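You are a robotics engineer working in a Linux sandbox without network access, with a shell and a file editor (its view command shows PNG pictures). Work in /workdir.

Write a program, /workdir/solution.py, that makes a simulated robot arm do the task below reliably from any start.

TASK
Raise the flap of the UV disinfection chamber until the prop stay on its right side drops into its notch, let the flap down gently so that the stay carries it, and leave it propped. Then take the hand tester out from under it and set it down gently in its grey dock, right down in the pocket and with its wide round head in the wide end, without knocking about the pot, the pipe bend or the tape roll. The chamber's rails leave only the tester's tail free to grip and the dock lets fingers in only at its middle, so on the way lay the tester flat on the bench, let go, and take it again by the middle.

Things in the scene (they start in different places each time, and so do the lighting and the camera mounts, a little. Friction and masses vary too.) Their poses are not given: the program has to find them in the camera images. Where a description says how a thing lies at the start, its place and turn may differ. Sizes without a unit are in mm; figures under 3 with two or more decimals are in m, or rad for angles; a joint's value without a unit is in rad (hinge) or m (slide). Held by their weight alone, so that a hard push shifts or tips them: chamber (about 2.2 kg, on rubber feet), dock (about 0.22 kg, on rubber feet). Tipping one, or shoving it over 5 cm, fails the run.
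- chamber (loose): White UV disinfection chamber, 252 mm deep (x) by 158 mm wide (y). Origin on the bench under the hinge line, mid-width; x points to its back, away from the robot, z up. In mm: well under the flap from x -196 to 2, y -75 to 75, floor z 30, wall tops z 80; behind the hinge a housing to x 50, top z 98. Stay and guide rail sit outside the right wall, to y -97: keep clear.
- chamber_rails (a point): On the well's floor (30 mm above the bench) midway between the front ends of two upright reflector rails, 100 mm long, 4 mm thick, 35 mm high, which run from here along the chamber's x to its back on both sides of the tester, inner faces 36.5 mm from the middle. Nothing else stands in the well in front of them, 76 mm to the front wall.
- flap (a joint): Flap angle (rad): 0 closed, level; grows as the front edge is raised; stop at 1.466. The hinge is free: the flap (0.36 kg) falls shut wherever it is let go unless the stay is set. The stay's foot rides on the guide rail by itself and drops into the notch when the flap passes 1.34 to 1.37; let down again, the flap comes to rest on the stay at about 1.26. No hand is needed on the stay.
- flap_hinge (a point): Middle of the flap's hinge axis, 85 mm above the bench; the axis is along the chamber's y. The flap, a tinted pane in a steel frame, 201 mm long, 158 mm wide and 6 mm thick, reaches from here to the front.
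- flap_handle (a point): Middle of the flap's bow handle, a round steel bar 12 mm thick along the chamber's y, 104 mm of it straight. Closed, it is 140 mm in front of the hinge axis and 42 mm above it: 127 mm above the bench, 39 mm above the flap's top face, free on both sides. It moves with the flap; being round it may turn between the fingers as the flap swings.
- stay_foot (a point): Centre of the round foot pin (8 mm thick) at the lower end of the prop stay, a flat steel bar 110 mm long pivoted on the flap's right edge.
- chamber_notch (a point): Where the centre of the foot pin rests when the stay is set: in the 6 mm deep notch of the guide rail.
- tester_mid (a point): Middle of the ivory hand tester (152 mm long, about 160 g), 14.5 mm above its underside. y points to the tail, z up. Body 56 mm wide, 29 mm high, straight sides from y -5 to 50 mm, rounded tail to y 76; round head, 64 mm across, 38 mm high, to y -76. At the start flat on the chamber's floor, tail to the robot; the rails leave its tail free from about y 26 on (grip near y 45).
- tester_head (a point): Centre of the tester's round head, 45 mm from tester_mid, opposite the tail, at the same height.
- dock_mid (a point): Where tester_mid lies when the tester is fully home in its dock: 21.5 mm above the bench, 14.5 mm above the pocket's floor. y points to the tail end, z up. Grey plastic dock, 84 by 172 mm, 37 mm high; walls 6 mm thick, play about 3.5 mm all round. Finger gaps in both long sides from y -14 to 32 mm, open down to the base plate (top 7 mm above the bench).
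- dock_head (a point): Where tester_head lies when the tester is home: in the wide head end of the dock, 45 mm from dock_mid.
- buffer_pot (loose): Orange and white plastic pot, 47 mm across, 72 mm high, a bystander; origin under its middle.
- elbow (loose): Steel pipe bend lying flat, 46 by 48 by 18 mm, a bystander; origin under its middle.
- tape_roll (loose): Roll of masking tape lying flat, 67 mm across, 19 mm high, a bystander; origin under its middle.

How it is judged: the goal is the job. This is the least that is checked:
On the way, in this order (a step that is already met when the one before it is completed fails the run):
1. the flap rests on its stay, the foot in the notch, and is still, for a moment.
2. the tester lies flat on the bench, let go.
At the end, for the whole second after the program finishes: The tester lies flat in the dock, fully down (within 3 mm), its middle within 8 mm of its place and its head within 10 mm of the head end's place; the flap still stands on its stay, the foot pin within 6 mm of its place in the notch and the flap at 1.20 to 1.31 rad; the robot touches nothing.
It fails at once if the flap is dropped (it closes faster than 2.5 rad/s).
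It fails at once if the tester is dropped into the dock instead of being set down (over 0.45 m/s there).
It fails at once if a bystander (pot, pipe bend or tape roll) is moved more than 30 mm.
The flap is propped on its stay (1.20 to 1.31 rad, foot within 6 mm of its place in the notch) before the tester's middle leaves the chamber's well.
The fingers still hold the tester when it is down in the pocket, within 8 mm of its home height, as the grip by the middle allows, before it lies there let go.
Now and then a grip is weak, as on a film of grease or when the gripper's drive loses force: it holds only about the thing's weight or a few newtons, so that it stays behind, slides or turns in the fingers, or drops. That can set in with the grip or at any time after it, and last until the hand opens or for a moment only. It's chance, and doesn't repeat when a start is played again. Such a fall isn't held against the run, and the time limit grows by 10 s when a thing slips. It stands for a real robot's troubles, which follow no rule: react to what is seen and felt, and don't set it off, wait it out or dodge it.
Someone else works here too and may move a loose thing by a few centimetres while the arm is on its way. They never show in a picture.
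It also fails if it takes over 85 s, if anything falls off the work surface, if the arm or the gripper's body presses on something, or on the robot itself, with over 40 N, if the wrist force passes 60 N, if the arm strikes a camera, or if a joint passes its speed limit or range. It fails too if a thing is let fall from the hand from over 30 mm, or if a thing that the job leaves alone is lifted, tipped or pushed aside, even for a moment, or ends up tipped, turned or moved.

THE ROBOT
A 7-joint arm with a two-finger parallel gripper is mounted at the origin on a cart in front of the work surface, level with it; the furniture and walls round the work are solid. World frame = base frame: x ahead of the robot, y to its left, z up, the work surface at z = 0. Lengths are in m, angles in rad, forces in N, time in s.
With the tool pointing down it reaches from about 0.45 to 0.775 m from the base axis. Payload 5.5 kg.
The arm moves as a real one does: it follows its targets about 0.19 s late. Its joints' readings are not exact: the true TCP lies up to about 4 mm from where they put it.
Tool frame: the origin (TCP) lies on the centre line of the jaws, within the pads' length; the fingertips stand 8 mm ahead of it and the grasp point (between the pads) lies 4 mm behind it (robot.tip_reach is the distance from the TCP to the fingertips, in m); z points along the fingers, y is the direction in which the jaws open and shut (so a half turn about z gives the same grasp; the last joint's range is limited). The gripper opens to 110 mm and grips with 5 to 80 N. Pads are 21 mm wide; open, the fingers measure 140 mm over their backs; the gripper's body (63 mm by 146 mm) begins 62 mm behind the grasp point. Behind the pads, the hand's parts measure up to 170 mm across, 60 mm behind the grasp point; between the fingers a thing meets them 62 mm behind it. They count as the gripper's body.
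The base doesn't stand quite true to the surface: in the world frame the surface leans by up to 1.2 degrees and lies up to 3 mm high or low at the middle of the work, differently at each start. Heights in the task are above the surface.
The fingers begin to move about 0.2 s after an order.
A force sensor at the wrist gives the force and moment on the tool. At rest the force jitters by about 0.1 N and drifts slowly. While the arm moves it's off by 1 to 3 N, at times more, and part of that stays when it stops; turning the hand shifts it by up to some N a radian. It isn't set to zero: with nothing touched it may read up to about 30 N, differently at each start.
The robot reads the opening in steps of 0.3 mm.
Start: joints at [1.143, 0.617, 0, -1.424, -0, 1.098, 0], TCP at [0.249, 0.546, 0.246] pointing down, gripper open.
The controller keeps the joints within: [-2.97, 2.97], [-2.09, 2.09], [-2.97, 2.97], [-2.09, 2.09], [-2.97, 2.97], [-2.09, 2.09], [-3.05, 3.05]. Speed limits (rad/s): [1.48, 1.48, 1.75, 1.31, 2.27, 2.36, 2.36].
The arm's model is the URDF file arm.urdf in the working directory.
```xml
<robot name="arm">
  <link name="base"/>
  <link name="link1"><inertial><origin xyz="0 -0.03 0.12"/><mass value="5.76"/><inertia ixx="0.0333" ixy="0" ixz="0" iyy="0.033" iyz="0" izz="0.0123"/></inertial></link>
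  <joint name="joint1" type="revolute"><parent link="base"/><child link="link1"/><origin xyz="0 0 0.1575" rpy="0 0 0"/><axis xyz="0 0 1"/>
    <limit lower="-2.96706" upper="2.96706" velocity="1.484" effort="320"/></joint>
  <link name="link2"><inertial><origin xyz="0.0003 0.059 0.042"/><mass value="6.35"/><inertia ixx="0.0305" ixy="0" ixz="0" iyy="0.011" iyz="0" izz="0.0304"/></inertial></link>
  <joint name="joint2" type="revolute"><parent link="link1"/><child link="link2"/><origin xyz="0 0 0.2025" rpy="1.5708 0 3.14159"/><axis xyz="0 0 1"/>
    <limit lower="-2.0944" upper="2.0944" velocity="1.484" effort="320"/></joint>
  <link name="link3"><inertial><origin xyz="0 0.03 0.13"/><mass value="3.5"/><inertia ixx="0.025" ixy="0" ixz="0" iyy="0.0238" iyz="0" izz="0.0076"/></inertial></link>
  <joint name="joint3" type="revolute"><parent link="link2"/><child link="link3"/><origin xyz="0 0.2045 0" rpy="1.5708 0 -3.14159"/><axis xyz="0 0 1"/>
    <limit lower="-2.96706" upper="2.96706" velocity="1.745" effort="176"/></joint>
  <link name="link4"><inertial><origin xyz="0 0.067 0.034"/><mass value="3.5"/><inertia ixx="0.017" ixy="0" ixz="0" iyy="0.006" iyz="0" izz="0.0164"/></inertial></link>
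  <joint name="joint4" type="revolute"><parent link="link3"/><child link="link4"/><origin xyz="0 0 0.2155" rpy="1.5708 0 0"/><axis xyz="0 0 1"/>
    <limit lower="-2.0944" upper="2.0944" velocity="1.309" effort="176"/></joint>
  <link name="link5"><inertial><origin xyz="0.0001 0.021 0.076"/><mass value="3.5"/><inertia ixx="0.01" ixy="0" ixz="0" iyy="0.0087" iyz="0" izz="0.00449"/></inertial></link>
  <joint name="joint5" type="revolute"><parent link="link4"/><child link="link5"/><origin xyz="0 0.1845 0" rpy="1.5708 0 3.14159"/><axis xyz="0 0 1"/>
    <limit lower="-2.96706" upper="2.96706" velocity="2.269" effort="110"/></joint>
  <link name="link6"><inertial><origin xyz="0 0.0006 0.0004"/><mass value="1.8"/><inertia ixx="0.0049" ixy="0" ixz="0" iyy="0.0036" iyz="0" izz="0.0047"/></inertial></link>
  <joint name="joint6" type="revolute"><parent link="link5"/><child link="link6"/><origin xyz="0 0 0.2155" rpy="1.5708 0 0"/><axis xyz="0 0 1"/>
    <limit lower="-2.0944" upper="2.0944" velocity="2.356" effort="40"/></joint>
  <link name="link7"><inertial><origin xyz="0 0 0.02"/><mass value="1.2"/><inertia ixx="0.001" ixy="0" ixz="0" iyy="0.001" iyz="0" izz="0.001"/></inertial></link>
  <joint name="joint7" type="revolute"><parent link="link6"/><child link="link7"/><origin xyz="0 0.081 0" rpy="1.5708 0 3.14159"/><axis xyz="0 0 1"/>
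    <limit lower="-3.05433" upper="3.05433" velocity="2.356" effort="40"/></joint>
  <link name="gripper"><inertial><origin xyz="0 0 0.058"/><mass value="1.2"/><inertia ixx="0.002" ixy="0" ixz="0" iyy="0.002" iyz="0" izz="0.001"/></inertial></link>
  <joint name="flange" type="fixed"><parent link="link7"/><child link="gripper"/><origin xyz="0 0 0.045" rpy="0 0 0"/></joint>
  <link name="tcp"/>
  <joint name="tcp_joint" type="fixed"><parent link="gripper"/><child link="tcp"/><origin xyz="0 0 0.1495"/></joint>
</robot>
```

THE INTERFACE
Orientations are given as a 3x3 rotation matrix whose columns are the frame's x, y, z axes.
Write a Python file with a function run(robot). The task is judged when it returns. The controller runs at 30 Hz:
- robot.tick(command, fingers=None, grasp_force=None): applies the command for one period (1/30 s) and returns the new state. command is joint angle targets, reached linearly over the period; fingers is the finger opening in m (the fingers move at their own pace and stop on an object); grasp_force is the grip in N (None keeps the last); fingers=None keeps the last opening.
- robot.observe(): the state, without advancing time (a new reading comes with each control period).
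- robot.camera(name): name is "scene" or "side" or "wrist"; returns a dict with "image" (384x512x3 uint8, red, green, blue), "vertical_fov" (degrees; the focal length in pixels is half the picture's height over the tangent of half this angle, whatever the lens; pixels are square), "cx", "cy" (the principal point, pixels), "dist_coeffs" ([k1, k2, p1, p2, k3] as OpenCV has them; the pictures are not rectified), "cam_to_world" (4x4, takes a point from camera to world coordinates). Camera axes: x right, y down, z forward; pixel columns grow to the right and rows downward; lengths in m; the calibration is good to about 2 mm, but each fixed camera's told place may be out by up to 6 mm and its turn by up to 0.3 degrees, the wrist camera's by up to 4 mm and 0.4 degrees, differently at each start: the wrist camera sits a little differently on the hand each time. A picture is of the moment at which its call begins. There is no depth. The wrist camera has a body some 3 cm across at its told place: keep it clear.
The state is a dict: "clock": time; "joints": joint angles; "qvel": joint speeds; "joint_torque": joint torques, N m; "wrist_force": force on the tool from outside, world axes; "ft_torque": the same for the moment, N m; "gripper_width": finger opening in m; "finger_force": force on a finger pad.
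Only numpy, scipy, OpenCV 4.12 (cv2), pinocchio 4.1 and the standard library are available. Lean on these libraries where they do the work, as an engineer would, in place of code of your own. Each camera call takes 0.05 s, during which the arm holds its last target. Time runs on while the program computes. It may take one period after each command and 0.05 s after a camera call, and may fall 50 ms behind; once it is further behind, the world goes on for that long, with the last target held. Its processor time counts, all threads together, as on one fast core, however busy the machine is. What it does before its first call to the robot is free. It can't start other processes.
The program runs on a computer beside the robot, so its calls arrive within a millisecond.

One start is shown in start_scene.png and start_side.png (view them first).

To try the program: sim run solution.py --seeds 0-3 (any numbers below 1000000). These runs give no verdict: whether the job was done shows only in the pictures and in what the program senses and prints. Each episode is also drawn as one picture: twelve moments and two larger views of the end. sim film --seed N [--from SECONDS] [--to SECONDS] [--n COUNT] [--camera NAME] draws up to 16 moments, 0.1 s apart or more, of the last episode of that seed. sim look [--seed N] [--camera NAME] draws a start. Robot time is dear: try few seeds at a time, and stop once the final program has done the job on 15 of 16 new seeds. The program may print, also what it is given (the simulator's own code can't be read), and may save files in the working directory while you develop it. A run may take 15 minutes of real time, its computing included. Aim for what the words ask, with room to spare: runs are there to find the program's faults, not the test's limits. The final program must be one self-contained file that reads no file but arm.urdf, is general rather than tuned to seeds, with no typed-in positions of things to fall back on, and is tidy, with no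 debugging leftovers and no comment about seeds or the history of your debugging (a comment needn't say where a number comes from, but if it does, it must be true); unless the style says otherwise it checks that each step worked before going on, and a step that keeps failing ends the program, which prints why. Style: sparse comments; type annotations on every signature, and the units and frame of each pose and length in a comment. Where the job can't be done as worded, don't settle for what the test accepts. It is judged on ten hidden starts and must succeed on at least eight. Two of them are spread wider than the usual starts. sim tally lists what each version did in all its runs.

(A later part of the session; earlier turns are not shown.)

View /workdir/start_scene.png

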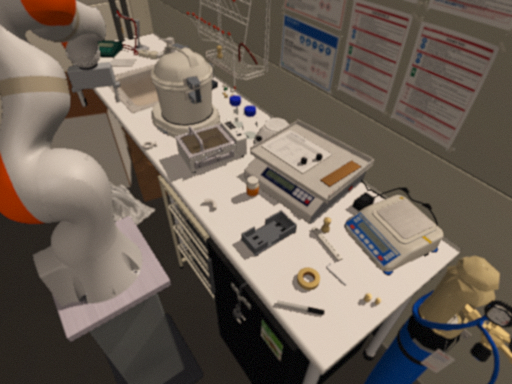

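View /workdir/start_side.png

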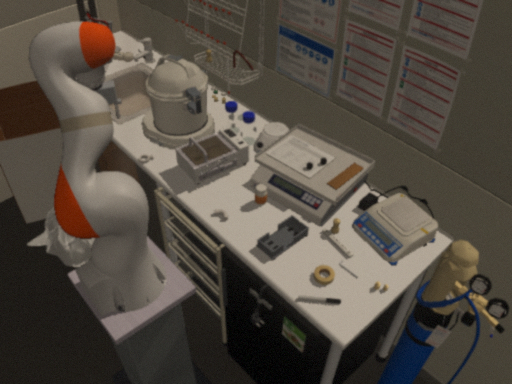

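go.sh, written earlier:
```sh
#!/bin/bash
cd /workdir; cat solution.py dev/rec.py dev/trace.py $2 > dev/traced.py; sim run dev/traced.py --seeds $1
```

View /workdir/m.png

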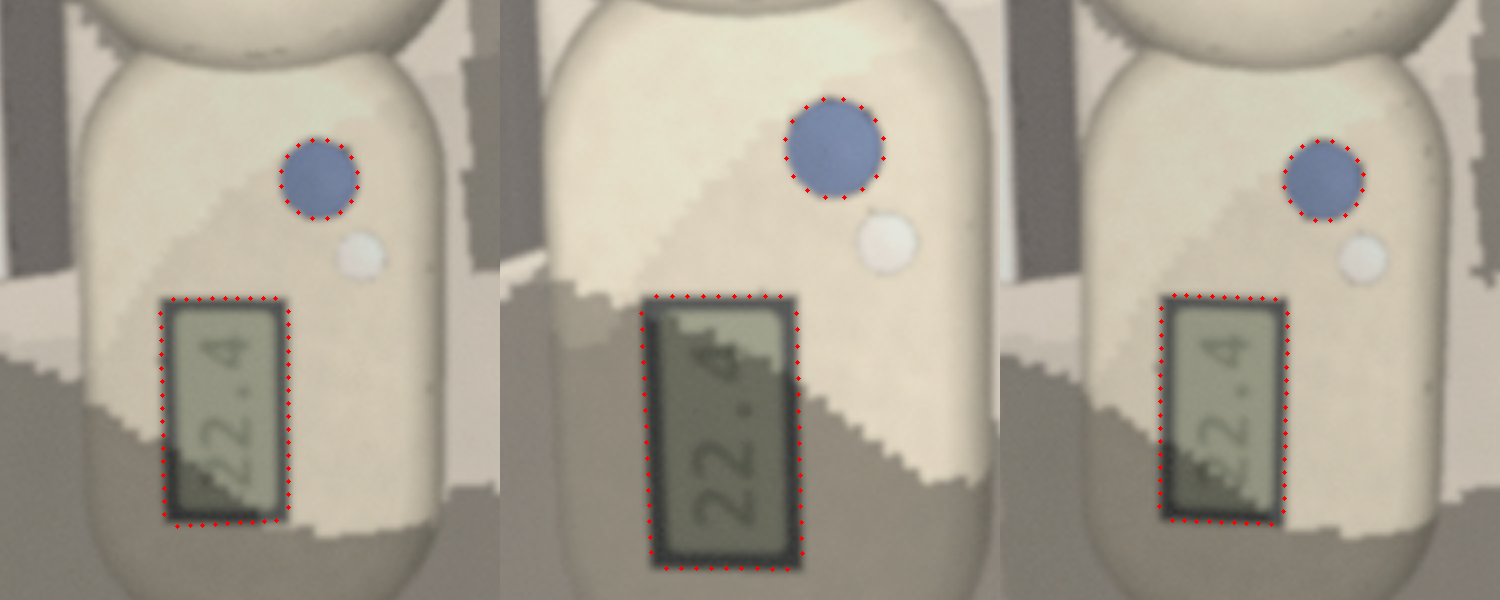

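```bash
cd /workdir && python3 - <<'E'
from dev.ed import Ed
e=Ed()
e.rep("lying = self.lying(picture, tester, 0.3)","lying = self.lying(picture, tester, 0.8)  # flat marks also fit a slant mirrored in the line of sight")
e.save()
E
cat > dev/t13.py <<'E'
from dev.t3 import *
import solution
for fn in sorted(glob.glob('data/r_*.pkl'),key=os.path.getmtime)[1:]:
    o,log=pickle.load(open(fn,'rb'))
    E=mount_error(o[2],arm.fk(o[2]['state']['joints'])); ps=[Picture(c) for c in o[:2]]
    C=find_chamber(Picture(o[3],E),find_chamber(Picture(o[2],E),spot_chamber(ps)))
    j=Job.__new__(Job); j.chamber=j.bench=C; j.dock=spot_dock(ps,np.eye(4)); out=[]
    for i,c in enumerate(o):
        if i>4 and c['name']=='wrist' and .07<c['state']['gripper_width']:
            p=Picture(c,E); T=find_tester(p)
            if T is None: out.append('%d:None'%i); continue
            L=j.lying(p,T,.8); out.append('%d:%.0f%s'%(i,np.degrees(slant(T)),'F' if L is not None else '!'))
    print(fn,*out)
E
python3 -m dev.t13; cat dev/inj_c.py; awk 'length>120' solution.py
```

```text
data/r_23030.pkl 5:8F 8:5F 11:2F 33:3F 34:2F 58:3!
data/r_92026.pkl 5:11F 8:3F 11:1F 37:2F 38:0F 62:5F
data/r_11622.pkl 5:7F 8:2F 11:1F 16:2F 19:1F 51:2F 52:2F 77:2F
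data/r_31511.pkl 5:12F 8:4F 11:1F 32:8! 35:8!
data/r_60061.pkl 5:23! 8:16F 11:2F 32:2F 33:2F 56:3F
data/r_60864.pkl 5:30F 8:3F 11:3F 35:2F 36:2F 64:3F
data/r_38653.pkl 5:28F 8:2F 11:1F 40:2F 41:2F 62:2F
data/r_75934.pkl 5:27F 8:16F 11:2F 16:15F 19:6F 28:2F 31:1F 53:4F 54:1F 77:3F
data/r_344.pkl 5:None 6:None 8:8F 11:15F 14:6F 36:1F 37:1F 81:1F
data/r_41180.pkl 5:10F 8:1F 11:0F 33:2F 34:1F 51:2F 52:1F 75:3F
data/r_88992.pkl 5:9F 8:1F 11:0F 29:None 30:None 31:None
data/r_99009.pkl 5:11F 8:4F 11:2F 33:1F 34:1F 57:4F
data/r_6990.pkl 5:5F 8:18F 11:3F 15:2F 18:3F 40:2F 41:2F 67:3F

_st={'n':0,'weak':False,'t':0,'done':set(),'h':None,'open':None,'last':0}
_WEAK={}; _DROP={}; _HANDLE=False; _DOCKERR=[]
def _inject(s,f,g):
    t=s.last['clock']
    if f==0 and g==FIRM_GRIP and s.last['gripper_width']>.062: _st['n']+=1; _st['t']=t
    if f==0 and g==15 and _st['h'] is None: _st['h']=t
    if f is not None and f>0: _st['weak']=False
    n=_st['n']
    if _HANDLE and _st['h'] and 'h' not in _st['done'] and t>_st['h']+.55: _st['done'].add('h'); _st['open']=t+1.1; print('%.1f INJECT handle'%t); return .05,g
    if n in _WEAK and n not in _st['done'] and t>_st['t']+_WEAK[n]: _st['done'].add(n); _st['weak']=True; print('%.1f INJECT weak'%t)
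    if n in _DROP and n not in _st['done'] and t>_st['t']+_DROP[n]: _st['done'].add(n); _st['open']=t+.3; print('%.1f INJECT drop'%t); return .0585,g
    if _st['open'] and t>_st['open']: _st['open']=None; f=0
    return f,(1.0 if _st['weak'] else g)
_fd=find_dock
def find_dock(p,g):
    r=_fd(p,g)
    if _DOCKERR and r is not None: print('INJECT dock'); r=r@shift(*_DOCKERR.pop())
    return r
```

```bash
cd /workdir && (cat dev/inj_c.py; echo "_WEAK={1:3.9}") > dev/inj_b.py && dev/go.sh 104 dev/inj_b.py 2>&1 | cut -c1-200; (cat dev/inj_c.py; echo "_WEAK={1:2.9}") > dev/inj_b.py && dev/go.sh 105 dev/inj_b.py 2>&1 | cut -c1-200
```

```text
seed 104: stopped at 54.68 s: the force at the wrist passed 60 N (54.68 s, 0.21 s of it while the program computed)
  peaks (forces smoothed over 0.04 s; joint_speed as a share of its limit): {'wrist_N': 90.86, 'joint_speed': 0.7}
  printed:
    0.0 spot_chamber [620.0 265.0 0.0 h-4.0 s0.0] 
    0.0 spot_dock [480.0 -180.0 0.0 h6.0 s0.0] 
    2.5 find_chamber [621.1 276.3 0.8 h-1.2 s0.5] 
    3.6 find_chamber [621.5 276.9 0.0 h-1.1 s1.0] 
    12.9 prop None 1.234 lean 0.20 give [-1.1 -0.3  0. ]
    15.4 find_chamber None 
    18.1 locate_tester [520.0 280.0 31.5 h-1.8 s1.0] True 
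    18.1 choose_grip [-44.3 0.0 13.6 h180.0 s9.7] 0.076 False 
    18.1 choose_spot [450.0 35.0 2.2 h-69.9 s1.0] 
    21.1 note_grip None grip [-44.7 -0.1 13.3 h179.8 s9.7] droop -0.0 w 54.8
    24.6 INJECT weak
    tester: the hand bumped into something at [0.435 0.079 0.109]
    25.5 note_grip None grip [-48.7 -1.5 12.3 h179.5 s9.7] droop 59.3 w 55.4
    26.9 note_grip None grip [-53.4 -2.1 11.6 h179.8 s9.8] droop 79.3 w 55.4
    27.8 note_grip None grip [-53.9 -2.2 11.9 h179.9 s9.8] droop 79.1 w 55.4
    27.8 choose_spot [450.0 35.0 2.2 h-70.0 s1.0] 
    29.3 note_grip None grip [-54.2 -2.3 12.1 h-179.9 s9.8] droop 79.1 w 55.4
    32.8 touch True [475.6 -36.5 118.9 h110.2 s9.3]
    34.2 touch True [469.6 -19.4 114.6 h110.2 s9.3]
    34.2 note_grip None grip [-50.2 -1.9 12.2 h179.8 s9.8] droop 70.2 w 55.7
    35.7 touch False [449.1 34.2 80.8 h110.2 s9.3]
    35.7 note_grip None grip [-42.5 -0.2 9.6 h-179.6 s9.8] droop 40.7 w 55.7
    37.1 touch False [438.4 63.5 30.7 h110.2 s9.3]
    37.1 note_grip None grip [-40.7 1.1 9.7 h-179.7 s9.8] droop 11.1 w 55.7
    37.8 touch False [437.0 67.5 21.2 h110.2 s9.3]
    37.8 note_grip None grip [-40.7 1.2 9.1 h-179.9 s9.8] droop 4.6 w 55.7
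    40.2 touch True [437.1 67.8 11.9 h110.2 s9.3]
    40.2 let_go above floor 0.3
    41.5 recover [450.0 35.0 2.2 h-70.0 s1.0] 
    42.5 locate_tester [451.2 31.2 1.7 h-69.6 s1.0] True 
    42.5 choose_grip [-9.0 0.0 13.5 h180.0 s0.0] 0.076 True 
    45.5 note_grip None grip [-9.3 -0.3 13.6 h179.7 s0.0] droop -0.0 w 53.9
    tester: the tester slipped
    46.9 note_grip None grip [-7.1 0.4 17.8 h179.3 s0.8] droop 6.1 w 53.7
    48.2 touch False [448.3 39.6 20.1 h110.4 s1.0]
    48.8 touch True [448.2 39.7 19.2 h110.4 s1.0]
    48.8 let_go above floor -0.9
    50.0 recover [451.2 31.2 1.7 h-69.6 s1.0] 
    50.9 locate_tester [451.1 32.8 1.7 h-69.3 s1.0] True 
    50.9 choose_grip [-9.0 0.0 13.5 h180.0 s0.0] 0.076 True 
    53.9 note_grip None grip [-9.3 -0.3 13.5 h179.7 s0.0] droop -0.0 w 53.9
    rec 4794
seed 104 drawn, picture: /workdir/pics/film_55_104.png
1 run
seed 105: ran (65.18 s, 0.17 s of it while the program computed)
  peaks (forces smoothed over 0.04 s; joint_speed as a share of its limit): {'wrist_N': 9.78, 'joint_speed': 0.7}; upsets: ['dock was moved 29 mm at 47.2 s']
  printed:
    0.0 spot_chamber [610.0 270.0 0.0 h-4.0 s0.0] 
    0.0 spot_dock [485.0 -245.0 0.0 h18.0 s0.0] 
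    2.5 find_chamber [603.7 272.1 0.5 h-4.7 s0.4] 
    3.6 find_chamber [604.0 271.8 0.4 h-4.7 s0.6] 
    12.8 prop None 1.238 lean 0.20 give [-0.1  0.2  0. ]
    15.3 find_chamber None 
    17.9 locate_tester [502.4 278.8 31.4 h-4.8 s0.6] True 
    17.9 choose_grip [-44.3 0.0 13.6 h180.0 s9.7] 0.076 False 
    17.9 choose_spot [465.0 65.0 2.5 h-88.5 s0.6] 
    20.9 note_grip None grip [-44.8 -0.1 13.4 h180.0 s9.7] droop -0.0 w 54.8
    23.4 INJECT weak
    tester: the tester slipped
    24.1 note_grip None grip [-48.2 0.4 12.5 h-175.8 s8.6] droop 17.7 w 56.6
    25.1 note_grip None grip [-51.0 -0.4 8.3 h-175.8 s9.6] droop 36.2 w 56.8
    26.0 note_grip None grip [-51.8 -0.7 6.4 h-177.7 s9.9] droop 50.1 w 56.8
    26.0 choose_spot [465.0 60.0 2.5 h-86.5 s0.6] 
    31.9 touch False [468.1 -35.5 132.7 h92.1 s9.1]
    33.2 touch True [467.4 -21.3 131.0 h92.1 s9.1]
    34.9 touch False [461.6 56.7 109.2 h92.1 s9.1]
    34.9 note_grip None grip [-62.5 -3.7 15.7 h179.8 s9.0] droop 47.6 w 55.1
    36.4 touch False [458.9 101.7 54.3 h92.1 s9.1]
    36.4 note_grip None grip [-55.3 -2.8 18.9 h179.0 s8.9] droop 11.9 w 55.1
    37.3 touch False [458.4 108.6 31.7 h92.1 s9.1]
    37.3 note_grip None grip [-52.9 -2.7 19.3 h178.4 s9.0] droop 4.6 w 55.1
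    39.5 touch True [458.5 108.8 22.9 h92.1 s9.1]
    39.5 let_go above floor 1.1
    40.8 recover [465.0 60.0 2.5 h-86.5 s0.6] 
    41.7 locate_tester [460.0 57.6 2.3 h-86.0 s0.6] True 
    41.7 choose_grip [-9.0 0.0 13.5 h180.0 s0.0] 0.076 True 
    44.7 note_grip None grip [-9.0 -0.5 13.1 h179.8 s0.0] droop 0.0 w 54.2
    48.6 find_dock None 
    48.6 spot_dock [740.0 -405.0 1.5 h78.0 s0.6] 
    51.8 find_dock None 
    51.8 spot_dock [505.0 -230.0 3.2 h18.0 s0.6] 
    54.8 find_dock [510.7 -216.5 2.7 h16.4 s0.6] 
    58.5 touch False [502.6 -219.3 45.0 h-163.8 s0.6]
    59.8 touch False [502.4 -219.3 29.2 h-163.8 s0.6]
    61.6 touch True [502.3 -219.4 23.2 h-163.8 s0.6]
    61.6 let_go above floor [-0.1 0.0 0.3 h-0.0 s0.0]
    63.7 locate_tester [510.5 -215.9 9.4 h16.3 s0.6] True 
    The flap is propped and the tester is in its dock.
    rec 79912
seed 105 drawn, picture: /workdir/pics/film_56_105.png
1 run
```

```bash
cd /workdir && python3 -m dev.fl 4794 | cut -c1-3000 | tail -c 700; cat > dev/t14.py <<'E'
from dev.t3 import *
import sys
o,log=pickle.load(open('data/r_%s.pkl'%sys.argv[1],'rb'))
for q,f,g,s in log:
    if float(sys.argv[2])<s['clock']<float(sys.argv[3]): print('%.2f'%s['clock'],(arm.fk(q)[:3,3]*1e3).round(1),(arm.fk(s['joints'])[:3,3]*1e3).round(1),np.round(s['wrist_force'],1),np.round(s['ft_torque'],2),round(s['gripper_width']*1e3,1),round(s['finger_force'],1),f,g)
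E
python3 -m dev.t14 4794 53.6 55; python3 -m dev.t14 4794 45.4 46.6; python3 -m dev.fl 79912 | tail -c 900;  sim film --seed 104 --from 53.5 --to 54.7 --n 8 --camera side
```

```text
[(8.1, 8), (14.5, 12), (24.8, 10), (32.5, 9), (54.5, 36)]
[(2, 2.5), (3, 3.6), (4, 5.5), (5, 15.4), (8, 18.1), (11, 19.2), (12, 21.1), (13, 21.4), (14, 21.6), (15, 21.9), (16, 22.1), (17, 22.4), (18, 22.6), (19, 22.9), (20, 23.2), (21, 23.4), (22, 23.7), (23, 23.9), (24, 24.2), (25, 24.4), (26, 25.5), (27, 26.9), (28, 27.8), (29, 29.3), (30, 34.2), (31, 35.7), (32, 37.1), (33, 37.8), (34, 42.5), (35, 43.5), (36, 45.5), (37, 45.7), (38, 46.0), (39, 46.2), (40, 46.9), (41, 50.9), (42, 52.0), (43, 53.9), (44, 54.2), (45, 54.5)]
53.61 [448.1  41.1  15.2] [448.1  41.1  15.3] [ 0.9 -6.7  7.5] [-0.09 -0.17 -0.11] 76.0 0.0 None None
53.64 [448.1  41.1  15.2] [448.1  41.1  15.2] [ 0.9 -6.8  7.6] [-0.06 -0.17 -0.1 ] 76.0 0.0 None None
53.67 [448.1  41.1  15.2] [448.1  41.1  15.2] [ 0.8 -6.9  7.6] [-0.07 -0.17 -0.12] 76.0 0.0 None None
53.71 [448.1  41.1  15.2] [448.1  41.1  15.2] [ 1.  -7.3  7.6] [-0.07 -0.16 -0.12] 71.3 0.0 None None
53.74 [448.1  41.1  15.2] [448.1  41.1  15.2] [ 0.9 -6.8  7.6] [-0.06 -0.16 -0.11] 61.8 0.0 None None
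53.77 [448.1  41.1  15.2] [448.2  41.2  15.2] [ 1.2 -6.2 10.1] [-0.04 -0.12 -0.06] 54.2 60.0 None None
53.81 [448.1  41.1  15.2] [448.2  41.2  15.3] [ 1.3 -6.5  8.8] [-0.06 -0.16 -0.04] 53.9 59.9 None None
53.84 [448.1  41.1  15.2] [448.2  41.2  15.3] [ 1.2 -6.5  8.8] [-0.06 -0.17 -0.05] 53.9 59.9 None None
53.88 [448.1  41.1  15.2] [448.2  41.2  15.3] [ 1.2 -6.7  8.7] [-0.06 -0.16 -0.06] 53.9 59.9 None None
53.91 [448.1  41.1  15.2] [448.2  41.2  15.3] [ 1.3 -6.8  9.1] [-0.06 -0.16 -0.04] 53.9 59.9 None None
54.04 [448.1  41.1  15.2] [448.1  41.1  15.2] [ 0.7 -7.   8.1] [-0.15 -0.07 -0.14] 54.2 24.0 None None
54.08 [448.1  41.2  15.8] [448.1  41.1  15.2] [ 0.9 -7.   8.3] [-0.16 -0.07 -0.14] 54.2 23.9 None None
54.11 [448.1  41.2  16.9] [448.1  41.1  15.2] [ 0.7 -7.1  7.5] [-0.15 -0.08 -0.14] 54.2 23.8 None None
54.14 [448.1  41.2  18.6] [448.1  41.1  15.3] [ 0.8 -7.2  6. ] [-0.15 -0.13 -0.11] 54.2 23.8 None None
54.17 [448.2  41.2  20.8] [448.   41.1  15.6] [ 0.6 -7.4  5.6] [-0.13 -0.15 -0.11] 54.2 23.8 None None
54.21 [448.2  41.2  23.6] [448.   41.1  16.1] [ 0.8 -7.3  5.2] [-0.12 -0.15 -0.11] 54.2 23.8 None None
54.29 [448.3  41.2  26.9] [448.1  41.2  18.8] [ 1.4 -8.   6.2] [-0.12 -0.17 -0.11] 53.9 23.8 None None
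54.33 [448.3  41.2  30.8] [448.1  41.2  20. ] [ 1.4 -8.2  5.3] [-0.12 -0.18 -0.12] 53.9 23.8 None None
54.36 [448.4  41.3  35.2] [448.1  41.2  21.5] [ 1.8 -8.2  4.8] [-0.14 -0.18 -0.11] 53.9 23.8 None None
54.39 [448.4  41.3  40.2] [448.1  41.2  23.3] [ 1.8 -6.8  5.2] [-0.15 -0.16 -0.11] 53.7 23.8 None None
54.42 [448.5  41.3  45.2] [448.2  41.2  25.7] [ 1.9 -7.4  6. ] [-0.21 -0.11 -0.11] 53.4 23.8 None None
54.46 [448.6  41.2  50.2] [448.2  41.2  28.7] [ 2.3 -7.3  9.5] [-0.17 -0.14 -0.13] 53.1 23.9 None None
54.54 [448.3  41.2  30.8] [448.6  41.2  37.8] [17.  -2.  40.5] [ 1.62 -4.16 -0.21] 40.0 16.5 None None
54.58 [448.2  41.2  28.7] [449.2  41.3  40.6] [ 3.5 -6.3 16.2] [-0.04 -0.29 -0.12] 19.7 0.0 None None
54.61 [448.2  41.2  28.7] [449.2  41.3  40.5] [ 1.8 -7.4 11.5] [-0.07 -0.17 -0.11] 9.9 0.0 None None
54.64 [448.2  41.2  28.7] [449.   41.3  38.8] [ 0.6 -7.8  8.7] [-0.08 -0.16 -0.12] 4.9 0.0 None None
45.42 [448.3  39.6  15.3] [448.4  39.6  15.3] [ 1.4 -6.8  8.3] [-0.07 -0.17 -0.04] 53.9 59.9 None None
45.46 [448.3  39.6  15.3] [448.4  39.6  15.3] [ 1.3 -6.7  8.6] [-0.07 -0.16 -0.06] 53.9 59.9 None None
45.54 [448.3  39.6  15.3] [448.4  39.6  15.3] [ 1.  -6.7  8.7] [-0.08 -0.15 -0.04] 53.9 59.9 None None
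45.58 [448.3  39.6  15.9] [448.4  39.6  15.3] [ 1.2 -6.8  8.8] [-0.08 -0.15 -0.04] 53.9 59.9 None None
45.61 [448.3  39.6  17. ] [448.4  39.6  15.3] [ 1.3 -7.   7.1] [-0.08 -0.22 -0.07] 53.9 59.9 None None
45.64 [448.3  39.7  18.6] [448.3  39.6  15.4] [ 1.1 -7.   5.5] [-0.05 -0.17 -0.09] 53.9 59.9 None None
45.67 [448.3  39.7  20.9] [448.3  39.6  15.7] [ 0.9 -6.9  5.1] [-0.04 -0.16 -0.11] 53.9 60.0 None None
45.71 [448.4  39.7  23.6] [448.2  39.6  16.2] [ 0.4 -6.9  5. ] [-0.05 -0.16 -0.1 ] 53.9 60.0 None None
45.79 [448.4  39.7  27. ] [448.2  39.6  18.9] [ 1.3 -7.4  5.6] [-0.06 -0.15 -0.12] 53.9 60.0 None None
45.83 [448.5  39.7  30.9] [448.3  39.7  20.1] [ 1.  -7.4  5.4] [-0.04 -0.16 -0.12] 53.9 60.0 None None
45.86 [448.6  39.7  35.3] [448.3  39.7  21.5] [ 0.7 -7.5  5.5] [-0.04 -0.15 -0.12] 53.9 60.0 None None
45.89 [448.6  39.8  40.3] [448.3  39.7  23.4] [ 0.7 -7.1  5.8] [-0.05 -0.15 -0.11] 53.9 60.0 None None
45.92 [448.7  39.8  45.3] [448.3  39.7  25.8] [ 1.2 -6.8  4.2] [-0.05 -0.15 -0.1 ] 53.9 60.0 None None
45.96 [448.8  39.7  50.3] [448.4  39.7  28.8] [ 1.7 -6.7  4.5] [-0.05 -0.14 -0.11] 53.9 60.0 None None
46.04 [448.9  39.7  55.3] [448.6  39.7  37.7] [ 0.8 -7.2  6.9] [-0.05 -0.15 -0.12] 53.9 60.0 None None
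46.08 [448.9  39.7  60.3] [448.7  39.7  41. ] [ 1.1 -7.1  5.6] [-0.04 -0.15 -0.12] 53.9 60.0 None None
46.11 [449.   39.7  65.2] [448.8  39.7  44.2] [ 2.  -7.1  5.6] [-0.05 -0.15 -0.1 ] 53.9 60.0 None None
46.14 [449.1  39.7  70.2] [448.8  39.7  47.7] [ 2.  -8.3  5.3] [-0.07 -0.2  -0.08] 53.9 45.0 None None
46.17 [449.2  39.7  75.2] [448.9  39.7  51.5] [ 0.6 -7.5  4.3] [ 0.09 -0.04 -0.11] 53.7 60.1 None None
46.21 [449.3  39.7  80.2] [448.9  39.7  55.5] [ 1. -8.  5.] [-0.04 -0.14 -0.12] 53.7 60.0 None None
46.29 [449.1  39.7  60.2] [449.2  39.7  66.3] [ 2.  -7.8  7.1] [-0.07 -0.15 -0.12] 53.7 60.0 None None
46.33 [448.9  39.7  55.5] [449.4  39.7  69.3] [ 1.6 -7.8 14. ] [-0.06 -0.15 -0.11] 53.7 60.0 None None
46.36 [448.9  39.7  55.5] [449.7  39.7  69.6] [ 1.7 -7.6 11.4] [-0.05 -0.18 -0.11] 53.7 60.0 None None
46.39 [448.9  39.7  55.5] [449.7  39.7  67.7] [ 1.2 -7.2  7.5] [-0.05 -0.18 -0.12] 53.7 60.0 None None
46.42 [448.9  39.7  55.5] [449.5  39.7  65.2] [ 1.5 -6.7  5.6] [-0.04 -0.15 -0.13] 53.7 60.0 None None
46.46 [448.9  39.7  55.5] [449.3  39.7  62.9] [ 0.3 -6.6  5.4] [-0.05 -0.14 -0.12] 53.7 60.0 None None
46.49 [448.9  39.7  55.5] [449.1  39.7  61. ] [ 1.3 -7.4  4.4] [-0.04 -0.14 -0.1 ] 53.7 60.0 None None
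46.52 [448.9  39.7  55.5] [449.   39.7  59.5] [ 0.7 -7.5  4.5] [-0.05 -0.15 -0.12] 53.7 60.0 None None
46.56 [448.9  39.7  55.5] [448.9  39.7  58.4] [ 1.3 -7.3  4.9] [-0.05 -0.14 -0.11] 53.7 60.0 None None
46.59 [448.9  39.7  55.5] [448.9  39.7  57.6] [ 1.6 -6.7  5.5] [-0.05 -0.15 -0.12] 53.7 60.0 None None
6), (4, 5.5), (5, 15.3), (8, 17.9), (11, 18.9), (12, 20.9), (13, 21.1), (14, 21.4), (15, 21.6), (16, 21.9), (17, 22.1), (18, 22.4), (19, 22.7), (20, 22.9), (21, 23.2), (22, 23.4), (23, 24.1), (24, 25.1), (25, 26.0), (26, 27.9), (27, 33.2), (28, 34.9), (29, 36.4), (30, 37.3), (31, 41.7), (32, 42.8), (33, 44.7), (34, 45.0), (35, 45.2), (36, 45.5), (37, 45.8), (38, 46.1), (39, 46.4), (40, 46.6), (41, 46.9), (42, 47.1), (43, 47.4), (44, 47.6), (45, 47.9), (46, 48.1), (47, 48.4), (48, 48.6), (49, 48.6), (52, 49.0), (53, 49.3), (54, 49.5), (55, 49.8), (56, 50.0), (57, 50.3), (58, 50.5), (59, 50.8), (60, 51.0), (61, 51.3), (62, 51.5), (63, 51.8), (66, 52.1), (67, 52.4), (68, 52.6), (69, 52.9), (70, 53.1), (71, 53.4), (72, 53.6), (73, 53.9), (74, 54.1), (75, 54.4), (76, 54.6), (77, 54.8), (78, 55.1), (79, 55.3), (80, 55.6), (81, 55.8), (82, 56.1), (83, 56.3), (84, 56.6), (85, 61.6), (86, 63.7)]
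picture: /workdir/pics/part_8_104.png
```

```bash
cd /workdir && cat > dev/t15.py <<'E'
from dev.t3 import *
for fn in sorted(glob.glob('data/r_*.pkl'),key=os.path.getmtime)[1:]:
    o,log=pickle.load(open(fn,'rb')); G=None; tg=0; ev=[]; prev=False; F=None
    for q,f,g,s in log:
        if g is not None: G=g; tg=s['clock']
        if f is not None: F=f; tg=s['clock']
        bad=F==0 and s['clock']>tg+.6 and abs(s['finger_force']/G-1)>.15
        if bad and not prev: ev.append([round(s['clock'],1),G,round(s['finger_force'],1),round(s['gripper_width']*1e3,1),0])
        if bad: ev[-1][-1]+=1
        prev=bad
    print(fn,ev)
E
python3 -m dev.t15; python3 -m dev.sheet 79912 46,49,63,77
```

View /workdir/pics/part_8_104.png

```text
data/r_23030.pkl []
data/r_92026.pkl []
data/r_11622.pkl [[21.4, 60.0, 45.9, 54.8, 8]]
data/r_31511.pkl []
data/r_60061.pkl []
data/r_60864.pkl []
data/r_38653.pkl []
data/r_75934.pkl [[21.3, 60.0, 3.8, 55.7, 27], [28.9, 60.0, 25.3, 55.1, 2]]
data/r_344.pkl [[7.8, 15, 0.0, 0.6, 3]]
data/r_41180.pkl []
data/r_88992.pkl [[25.6, 60.0, 0.0, 0.6, 27]]
data/r_99009.pkl []
data/r_6990.pkl []
data/r_4794.pkl [[46.1, 60.0, 45.0, 53.9, 1], [54.1, 60.0, 23.8, 54.2, 13]]
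data/r_79912.pkl []
```

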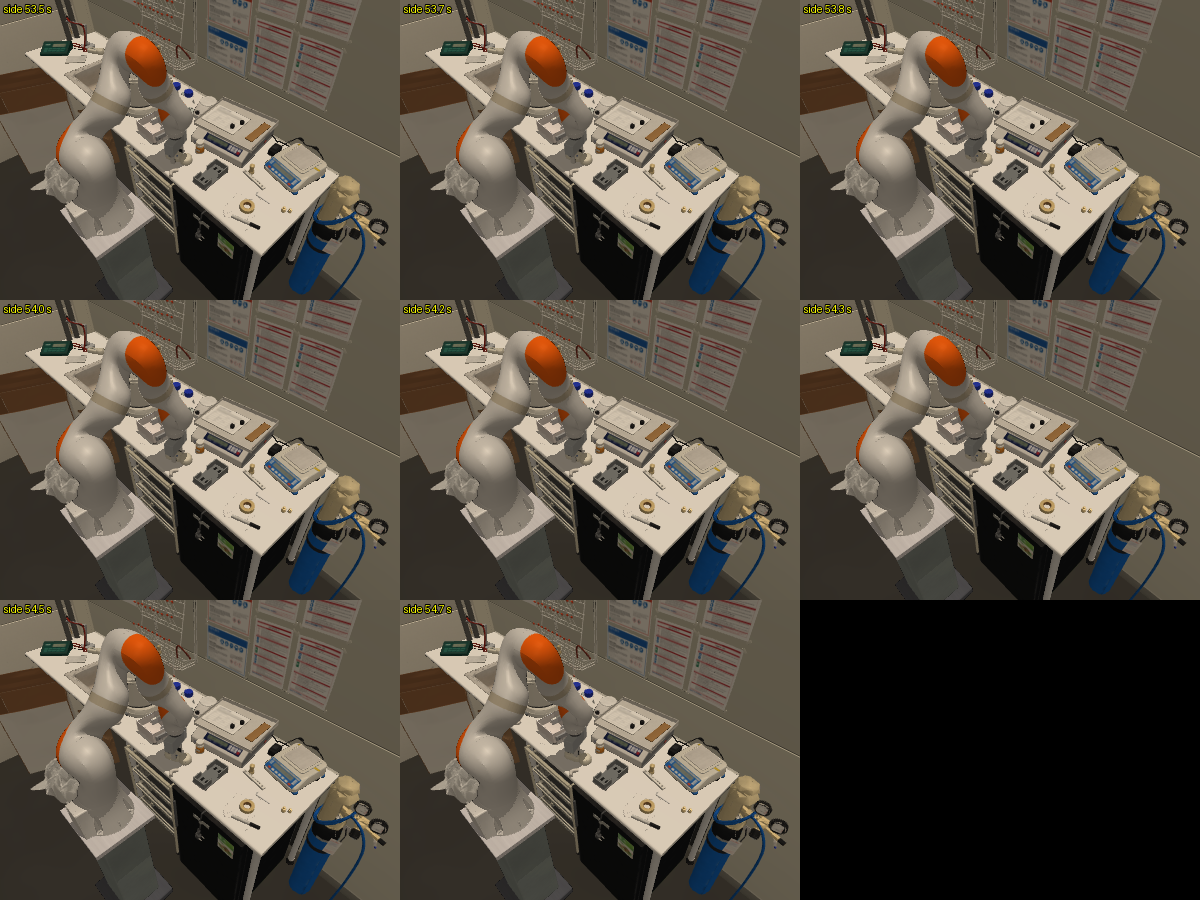

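View /workdir/m.png

```bash
cd /workdir && python3 -m dev.t14 11622 21.0 22.2 | cut -c1-140; python3 -m dev.t14 75934 20.9 22.4 | awk 'NR%2'| cut -c1-140;  python3 -m dev.t14 75934 28.5 29.4| cut -c1-140
```

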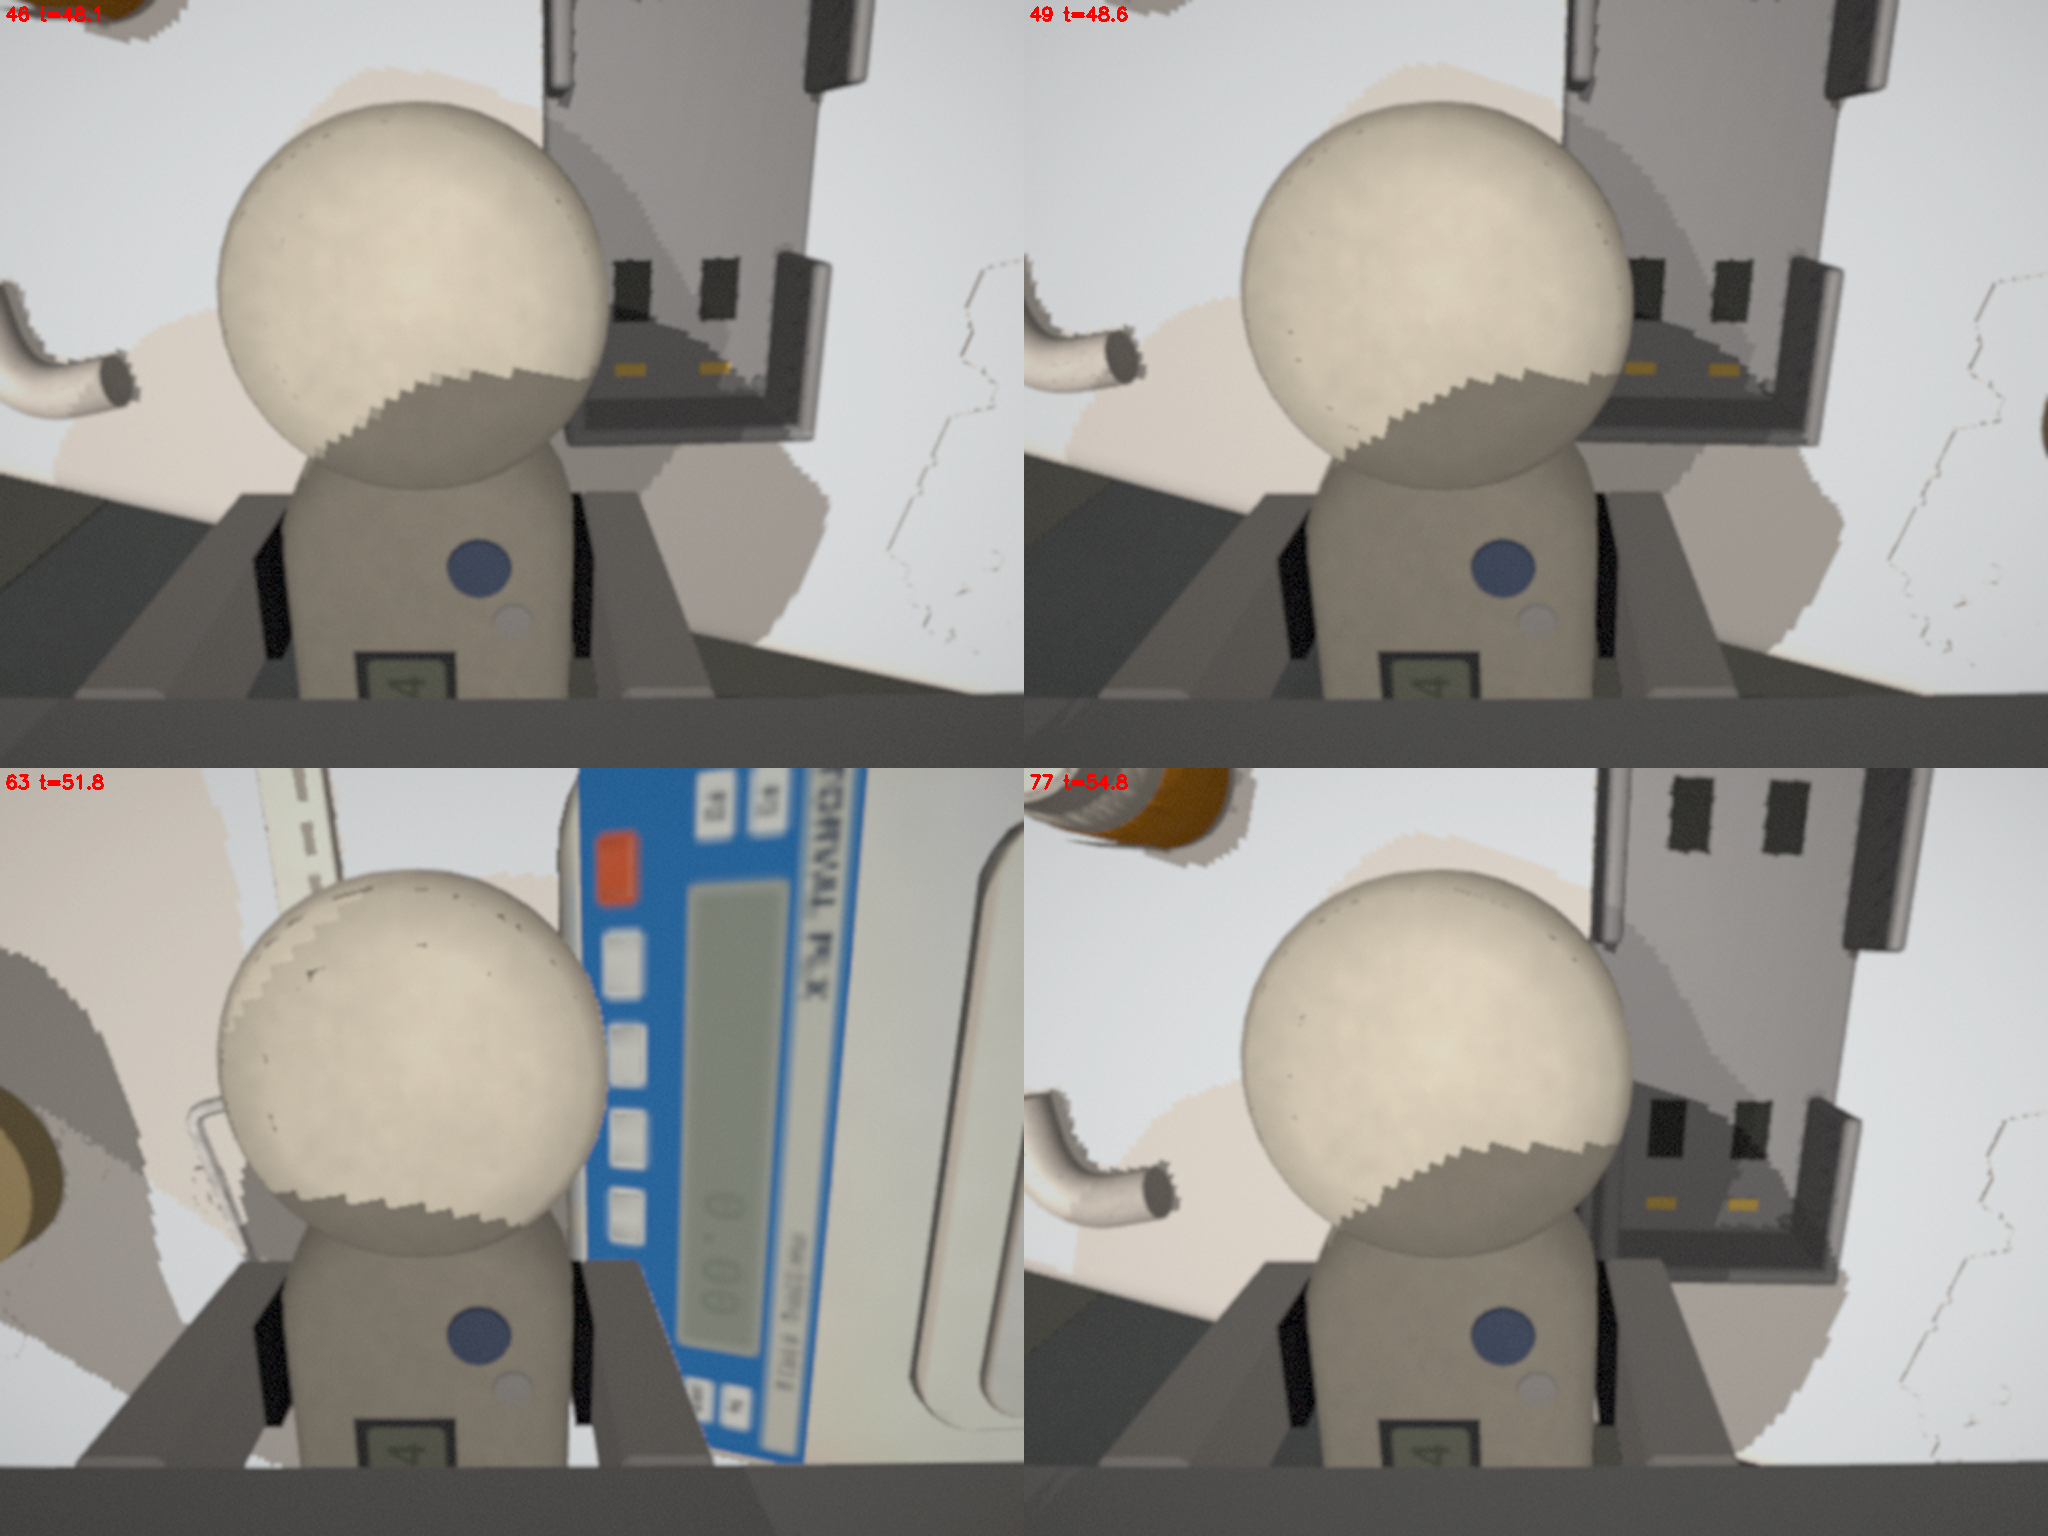

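```text
21.03 [487.9 265.   46.1] [487.9 265.   46.1] [ -0.8  -3.4 -13.1] [-0.11  0.28  0.01] 54.8 60.0 None None
21.07 [487.9 265.   46.1] [487.9 265.   46.1] [ -0.9  -3.5 -12.7] [-0.1   0.27  0.02] 54.8 60.0 None None
21.10 [487.9 265.   46.1] [487.9 265.   46.1] [ -0.7  -3.3 -12.9] [-0.11  0.26  0.01] 54.8 60.0 None None
21.13 [487.9 265.   46.1] [487.9 265.   46.1] [ -1.1  -3.6 -12.8] [-0.1   0.27  0.02] 54.8 60.0 None None
21.22 [487.9 265.   46.1] [487.9 265.   46.2] [ -0.6  -3.5 -12.7] [-0.16  0.2  -0.05] 54.8 48.9 None None
21.25 [487.9 265.   46.4] [487.9 265.   46.2] [ -0.5  -4.  -12.7] [-0.14  0.19 -0.07] 54.8 46.6 None None
21.28 [487.9 265.   47. ] [487.9 265.   46.2] [ -0.5  -3.9 -13.4] [-0.16  0.17 -0.04] 54.8 46.0 None None
21.32 [487.9 265.   47.9] [487.9 265.   46.2] [ -0.5  -3.7 -14. ] [-0.14  0.22 -0.01] 54.8 45.9 None None
21.35 [487.8 265.   49.1] [487.9 265.   46.3] [ -0.6  -3.6 -14.2] [-0.14  0.27 -0.02] 54.8 45.9 None None
21.38 [487.6 264.9  50.5] [487.8 265.   46.6] [ -0.6  -3.7 -14.8] [-0.18  0.29 -0.03] 54.8 45.8 None None
21.47 [487.3 264.9  52.3] [487.7 264.9  48. ] [ -1.1  -4.1 -14. ] [-0.17  0.28 -0.02] 54.8 45.8 None None
21.50 [486.9 265.   54.3] [487.7 264.9  48.7] [ -0.1  -3.7 -14.4] [-0.17  0.26 -0.03] 54.8 45.8 None None
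21.53 [486.4 265.   56.6] [487.6 265.   49.4] [ -0.4  -3.7 -14.5] [-0.15  0.26 -0.01] 54.8 45.8 None None
21.57 [485.8 265.   59.1] [487.5 264.9  50.4] [ -0.7  -4.3 -15. ] [-0.14  0.26 -0.01] 54.8 45.8 None None
21.60 [485.1 265.1  61.6] [487.3 264.9  51.6] [ -1.1  -4.  -14.7] [-0.14  0.26  0.  ] 54.8 45.8 None None
21.63 [484.2 265.2  64.2] [487.  264.9  53.1] [ -1.1  -3.5 -14.8] [-0.13  0.26  0.  ] 54.8 45.8 None None
21.72 [487.  264.9  53.1] [485.9 265.   57.7] [ -2.2  -4.4 -12.9] [-0.11  0.4   0.02] 54.8 60.0 None None
21.75 [487.  264.9  53.1] [485.6 265.1  59.1] [ -2.4  -4.  -10.5] [-0.13  0.42  0.  ] 54.8 60.0 None None
21.78 [487.  264.9  53.1] [485.8 265.2  59.1] [ -1.2  -3.7 -12.7] [-0.11  0.4   0.02] 54.8 60.0 None None
21.82 [487.  264.9  53.1] [486.  265.1  58.2] [ -0.3  -4.1 -14.5] [-0.11  0.4   0.  ] 54.8 60.0 None None
21.85 [487.  264.9  53.1] [486.1 265.   57.1] [ -0.6  -4.7 -15. ] [-0.1   0.4   0.01] 54.8 60.0 None None
21.88 [487.  264.9  53.1] [486.3 265.   56.1] [ -1.   -5.  -13.4] [-0.1   0.39  0.01] 54.8 60.0 None None
21.92 [487.  264.9  53.1] [486.4 264.9  55.3] [ -1.3  -4.2 -12.8] [-0.11  0.37  0.01] 54.8 60.0 None None
21.95 [487.  264.9  53.1] [486.5 264.9  54.7] [ -2.   -4.2 -12.6] [-0.13  0.37  0.  ] 54.8 60.0 None None
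21.98 [487.  264.9  53.1] [486.6 264.9  54.3] [ -2.2  -4.2 -12.1] [-0.14  0.35 -0.02] 54.8 60.0 None None
22.02 [487.  264.9  53.1] [486.7 264.9  54. ] [ -2.3  -4.5 -11.7] [-0.14  0.36 -0.02] 54.8 60.0 None None
22.05 [487.  264.9  53.1] [486.7 264.9  53.7] [ -2.5  -4.2 -11.3] [-0.16  0.35 -0.02] 54.8 60.0 None None
22.08 [487.  264.9  53.1] [486.8 264.9  53.6] [ -2.6  -3.8 -11.2] [-0.16  0.35 -0.03] 54.8 60.0 None None
22.12 [487.  264.9  53.1] [486.8 264.9  53.4] [ -2.8  -3.9 -11. ] [-0.16  0.35 -0.04] 54.8 60.0 None None
22.15 [487.  264.9  53.1] [486.8 264.9  53.4] [ -3.1  -3.7 -10.7] [-0.17  0.35 -0.02] 54.8 60.0 None None
22.18 [487.  264.9  53.1] [486.8 264.9  53.3] [ -3.3  -3.6 -10.8] [-0.16  0.35 -0.02] 54.8 60.0 None None
20.92 [465.8 238.4  42. ] [465.8 238.4  42. ] [-1.1  2.6  7.2] [0.05 0.13 0.08] 54.8 60.1 None None
20.98 [465.8 238.4  42. ] [465.8 238.4  42. ] [-1.1  2.   7.1] [-0.01  0.14  0.06] 54.8 60.0 None None
21.05 [465.8 238.4  42. ] [465.8 238.4  42. ] [-1.   2.5  7.3] [-0.02  0.14  0.06] 54.8 60.0 None None
21.17 [465.8 238.4  42.3] [465.8 238.4  42. ] [-1.   1.3  7.7] [-0.16  0.09 -0.01] 55.4 8.0 None None
21.23 [465.8 238.4  43.7] [465.8 238.4  42. ] [-0.9  1.7  7. ] [-0.1   0.14 -0.  ] 55.7 3.9 None None
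21.30 [465.5 238.4  46.3] [465.7 238.4  42.4] [-1.1  2.3  6.5] [-0.07  0.14 -0.  ] 55.7 3.7 None None
21.42 [464.7 238.4  50. ] [465.6 238.4  44.5] [-0.7  2.3  6.3] [-0.04  0.14  0.02] 55.7 3.7 None None
21.48 [463.3 238.4  54.7] [465.4 238.4  46.2] [-1.   2.   6.1] [-0.03  0.12  0.02] 55.7 3.7 None None
21.55 [461.3 238.4  59.6] [464.7 238.4  48.9] [-0.9  2.3  6.7] [-0.02  0.11  0.02] 55.7 3.7 None None
21.67 [464.7 238.4  48.9] [463.1 238.4  54.7] [-2.4  1.9 12.4] [-0.25  0.15 -0.01] 53.4 3.7 None None
21.73 [464.7 238.4  48.9] [463.5 238.4  53.8] [-1.8  1.3  9.4] [-0.23  0.14 -0.  ] 53.9 3.7 None None
21.80 [464.7 238.4  48.9] [463.9 238.4  51.9] [-1.2  1.8  9. ] [-0.11  0.13  0.03] 54.8 3.7 None None
21.87 [464.7 238.4  48.9] [464.3 238.4  50.5] [-1.7  2.2  7.5] [-0.07  0.12  0.04] 55.4 3.7 None None
21.93 [464.7 238.4  48.9] [464.5 238.3  49.7] [-1.3  1.6  7.7] [-0.13  0.14  0.01] 55.4 3.7 None None
22.00 [464.7 238.4  48.9] [464.6 238.3  49.3] [-0.9  1.8  7.7] [-0.14  0.14  0.01] 55.4 3.7 None None
22.07 [464.7 238.4  48.9] [464.7 238.3  49.1] [-1.   1.5  7.4] [-0.16  0.13 -0.01] 55.4 3.7 None None
22.13 [464.7 238.4  48.9] [464.7 238.3  49. ] [-1.4  1.4  7.7] [-0.17  0.14 -0.  ] 55.4 3.7 None None
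22.20 [464.7 238.4  48.9] [464.7 238.3  49. ] [-1.3  1.2  7.9] [-0.17  0.15  0.  ] 55.7 3.7 None None
22.32 [464.7 238.4  48.9] [464.7 238.3  48.9] [-1.5  1.3  7.9] [-0.17  0.15 -0.  ] 55.7 3.7 0.076 None
22.38 [464.7 238.4  48.9] [464.7 238.3  48.9] [-1.4  1.3  8. ] [-0.18  0.13 -0.  ] 55.7 3.7 None None
28.53 [451.8 238.2  91.9] [452.9 238.2  82. ] [-0.1  2.1  5.6] [-0.06  0.26  0.03] 54.8 60.0 None None
28.57 [451.8 238.2  94.5] [452.6 238.2  83.9] [-0.7  1.8  5.6] [-0.06  0.26  0.01] 54.8 60.0 None None
28.60 [451.9 238.2  97. ] [452.4 238.2  85.7] [-0.8  2.2  5.6] [-0.06  0.25  0.02] 54.8 60.0 None None
28.63 [451.9 238.2  99.1] [452.2 238.2  87.6] [-1.   2.3  5.8] [-0.06  0.25  0.02] 54.8 60.0 None None
28.67 [451.9 238.3 101. ] [452.1 238.2  89.7] [-1.   2.5  5. ] [-0.06  0.26  0.03] 54.8 60.0 None None
28.70 [451.9 238.3 102.6] [452.  238.2  91.8] [-1.3  1.8  5.7] [-0.06  0.25  0.02] 54.8 60.0 None None
28.78 [451.9 238.3 103.8] [452.  238.2  96.7] [-1.9  2.1  7.1] [-0.07  0.24  0.  ] 54.8 60.0 None None
28.82 [451.9 238.3 104.8] [452.  238.2  98.3] [-1.3  2.3  6.3] [-0.07  0.23  0.02] 54.8 60.0 None None
28.85 [451.9 238.3 105.5] [451.9 238.2  99.6] [-1.   2.3  6.6] [-0.07  0.25 -0.  ] 54.8 60.0 None None
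28.88 [451.9 238.3 105.9] [451.9 238.3 100.8] [-0.2  2.   6.7] [-0.06  0.15  0.01] 55.1 25.3 None None
28.92 [451.9 238.3 106. ] [451.9 238.3 102. ] [0.1 1.9 6.7] [-0.07  0.11  0.01] 55.4 11.9 None None
28.95 [451.9 238.3 106. ] [451.9 238.2 102.9] [-1.2  1.9  5.4] [-0.08  0.36  0.02] 54.8 60.0 None None
29.03 [451.9 238.2 102.9] [451.9 238.2 104.5] [0.  2.1 6.3] [-0.05  0.25  0.02] 54.8 60.0 None None
29.07 [451.9 238.2 102.9] [451.9 238.3 104.8] [-0.8  1.9  6.9] [-0.06  0.23  0.03] 54.8 60.0 None None
29.10 [451.9 238.2 102.9] [451.9 238.3 104.8] [-0.8  2.4  6.2] [-0.06  0.23  0.02] 54.8 60.0 None None
29.13 [451.9 238.2 102.9] [451.9 238.3 104.5] [-1.1  2.4  6. ] [-0.06  0.24  0.02] 54.8 60.0 None None
29.17 [451.9 238.2 102.9] [451.9 238.2 104.1] [-0.8  2.3  5.7] [-0.06  0.25  0.02] 54.8 60.0 None None
29.20 [451.9 238.2 102.9] [451.8 238.2 103.8] [-1.5  2.7  5.7] [-0.05  0.26  0.02] 54.8 60.0 None None
29.23 [451.9 238.2 102.9] [451.8 238.2 103.5] [-0.9  2.3  5.9] [-0.07  0.24  0.01] 54.8 60.0 None None
29.27 [451.9 238.2 102.9] [451.8 238.2 103.3] [-1.1  2.2  5.8] [-0.07  0.24  0.02] 54.8 60.0 None None
29.30 [451.9 238.2 102.9] [451.8 238.2 103.2] [-0.8  2.3  5.6] [-0.06  0.25  0.02] 54.8 60.0 None None
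29.33 [451.9 238.2 102.9] [451.8 238.2 103.1] [-0.8  2.1  5.4] [-0.07  0.23  0.01] 54.8 60.0 None None
29.37 [451.9 238.2 102.9] [451.8 238.2 103. ] [-0.9  1.9  5.5] [-0.05  0.25  0.02] 54.8 60.0 None None
```

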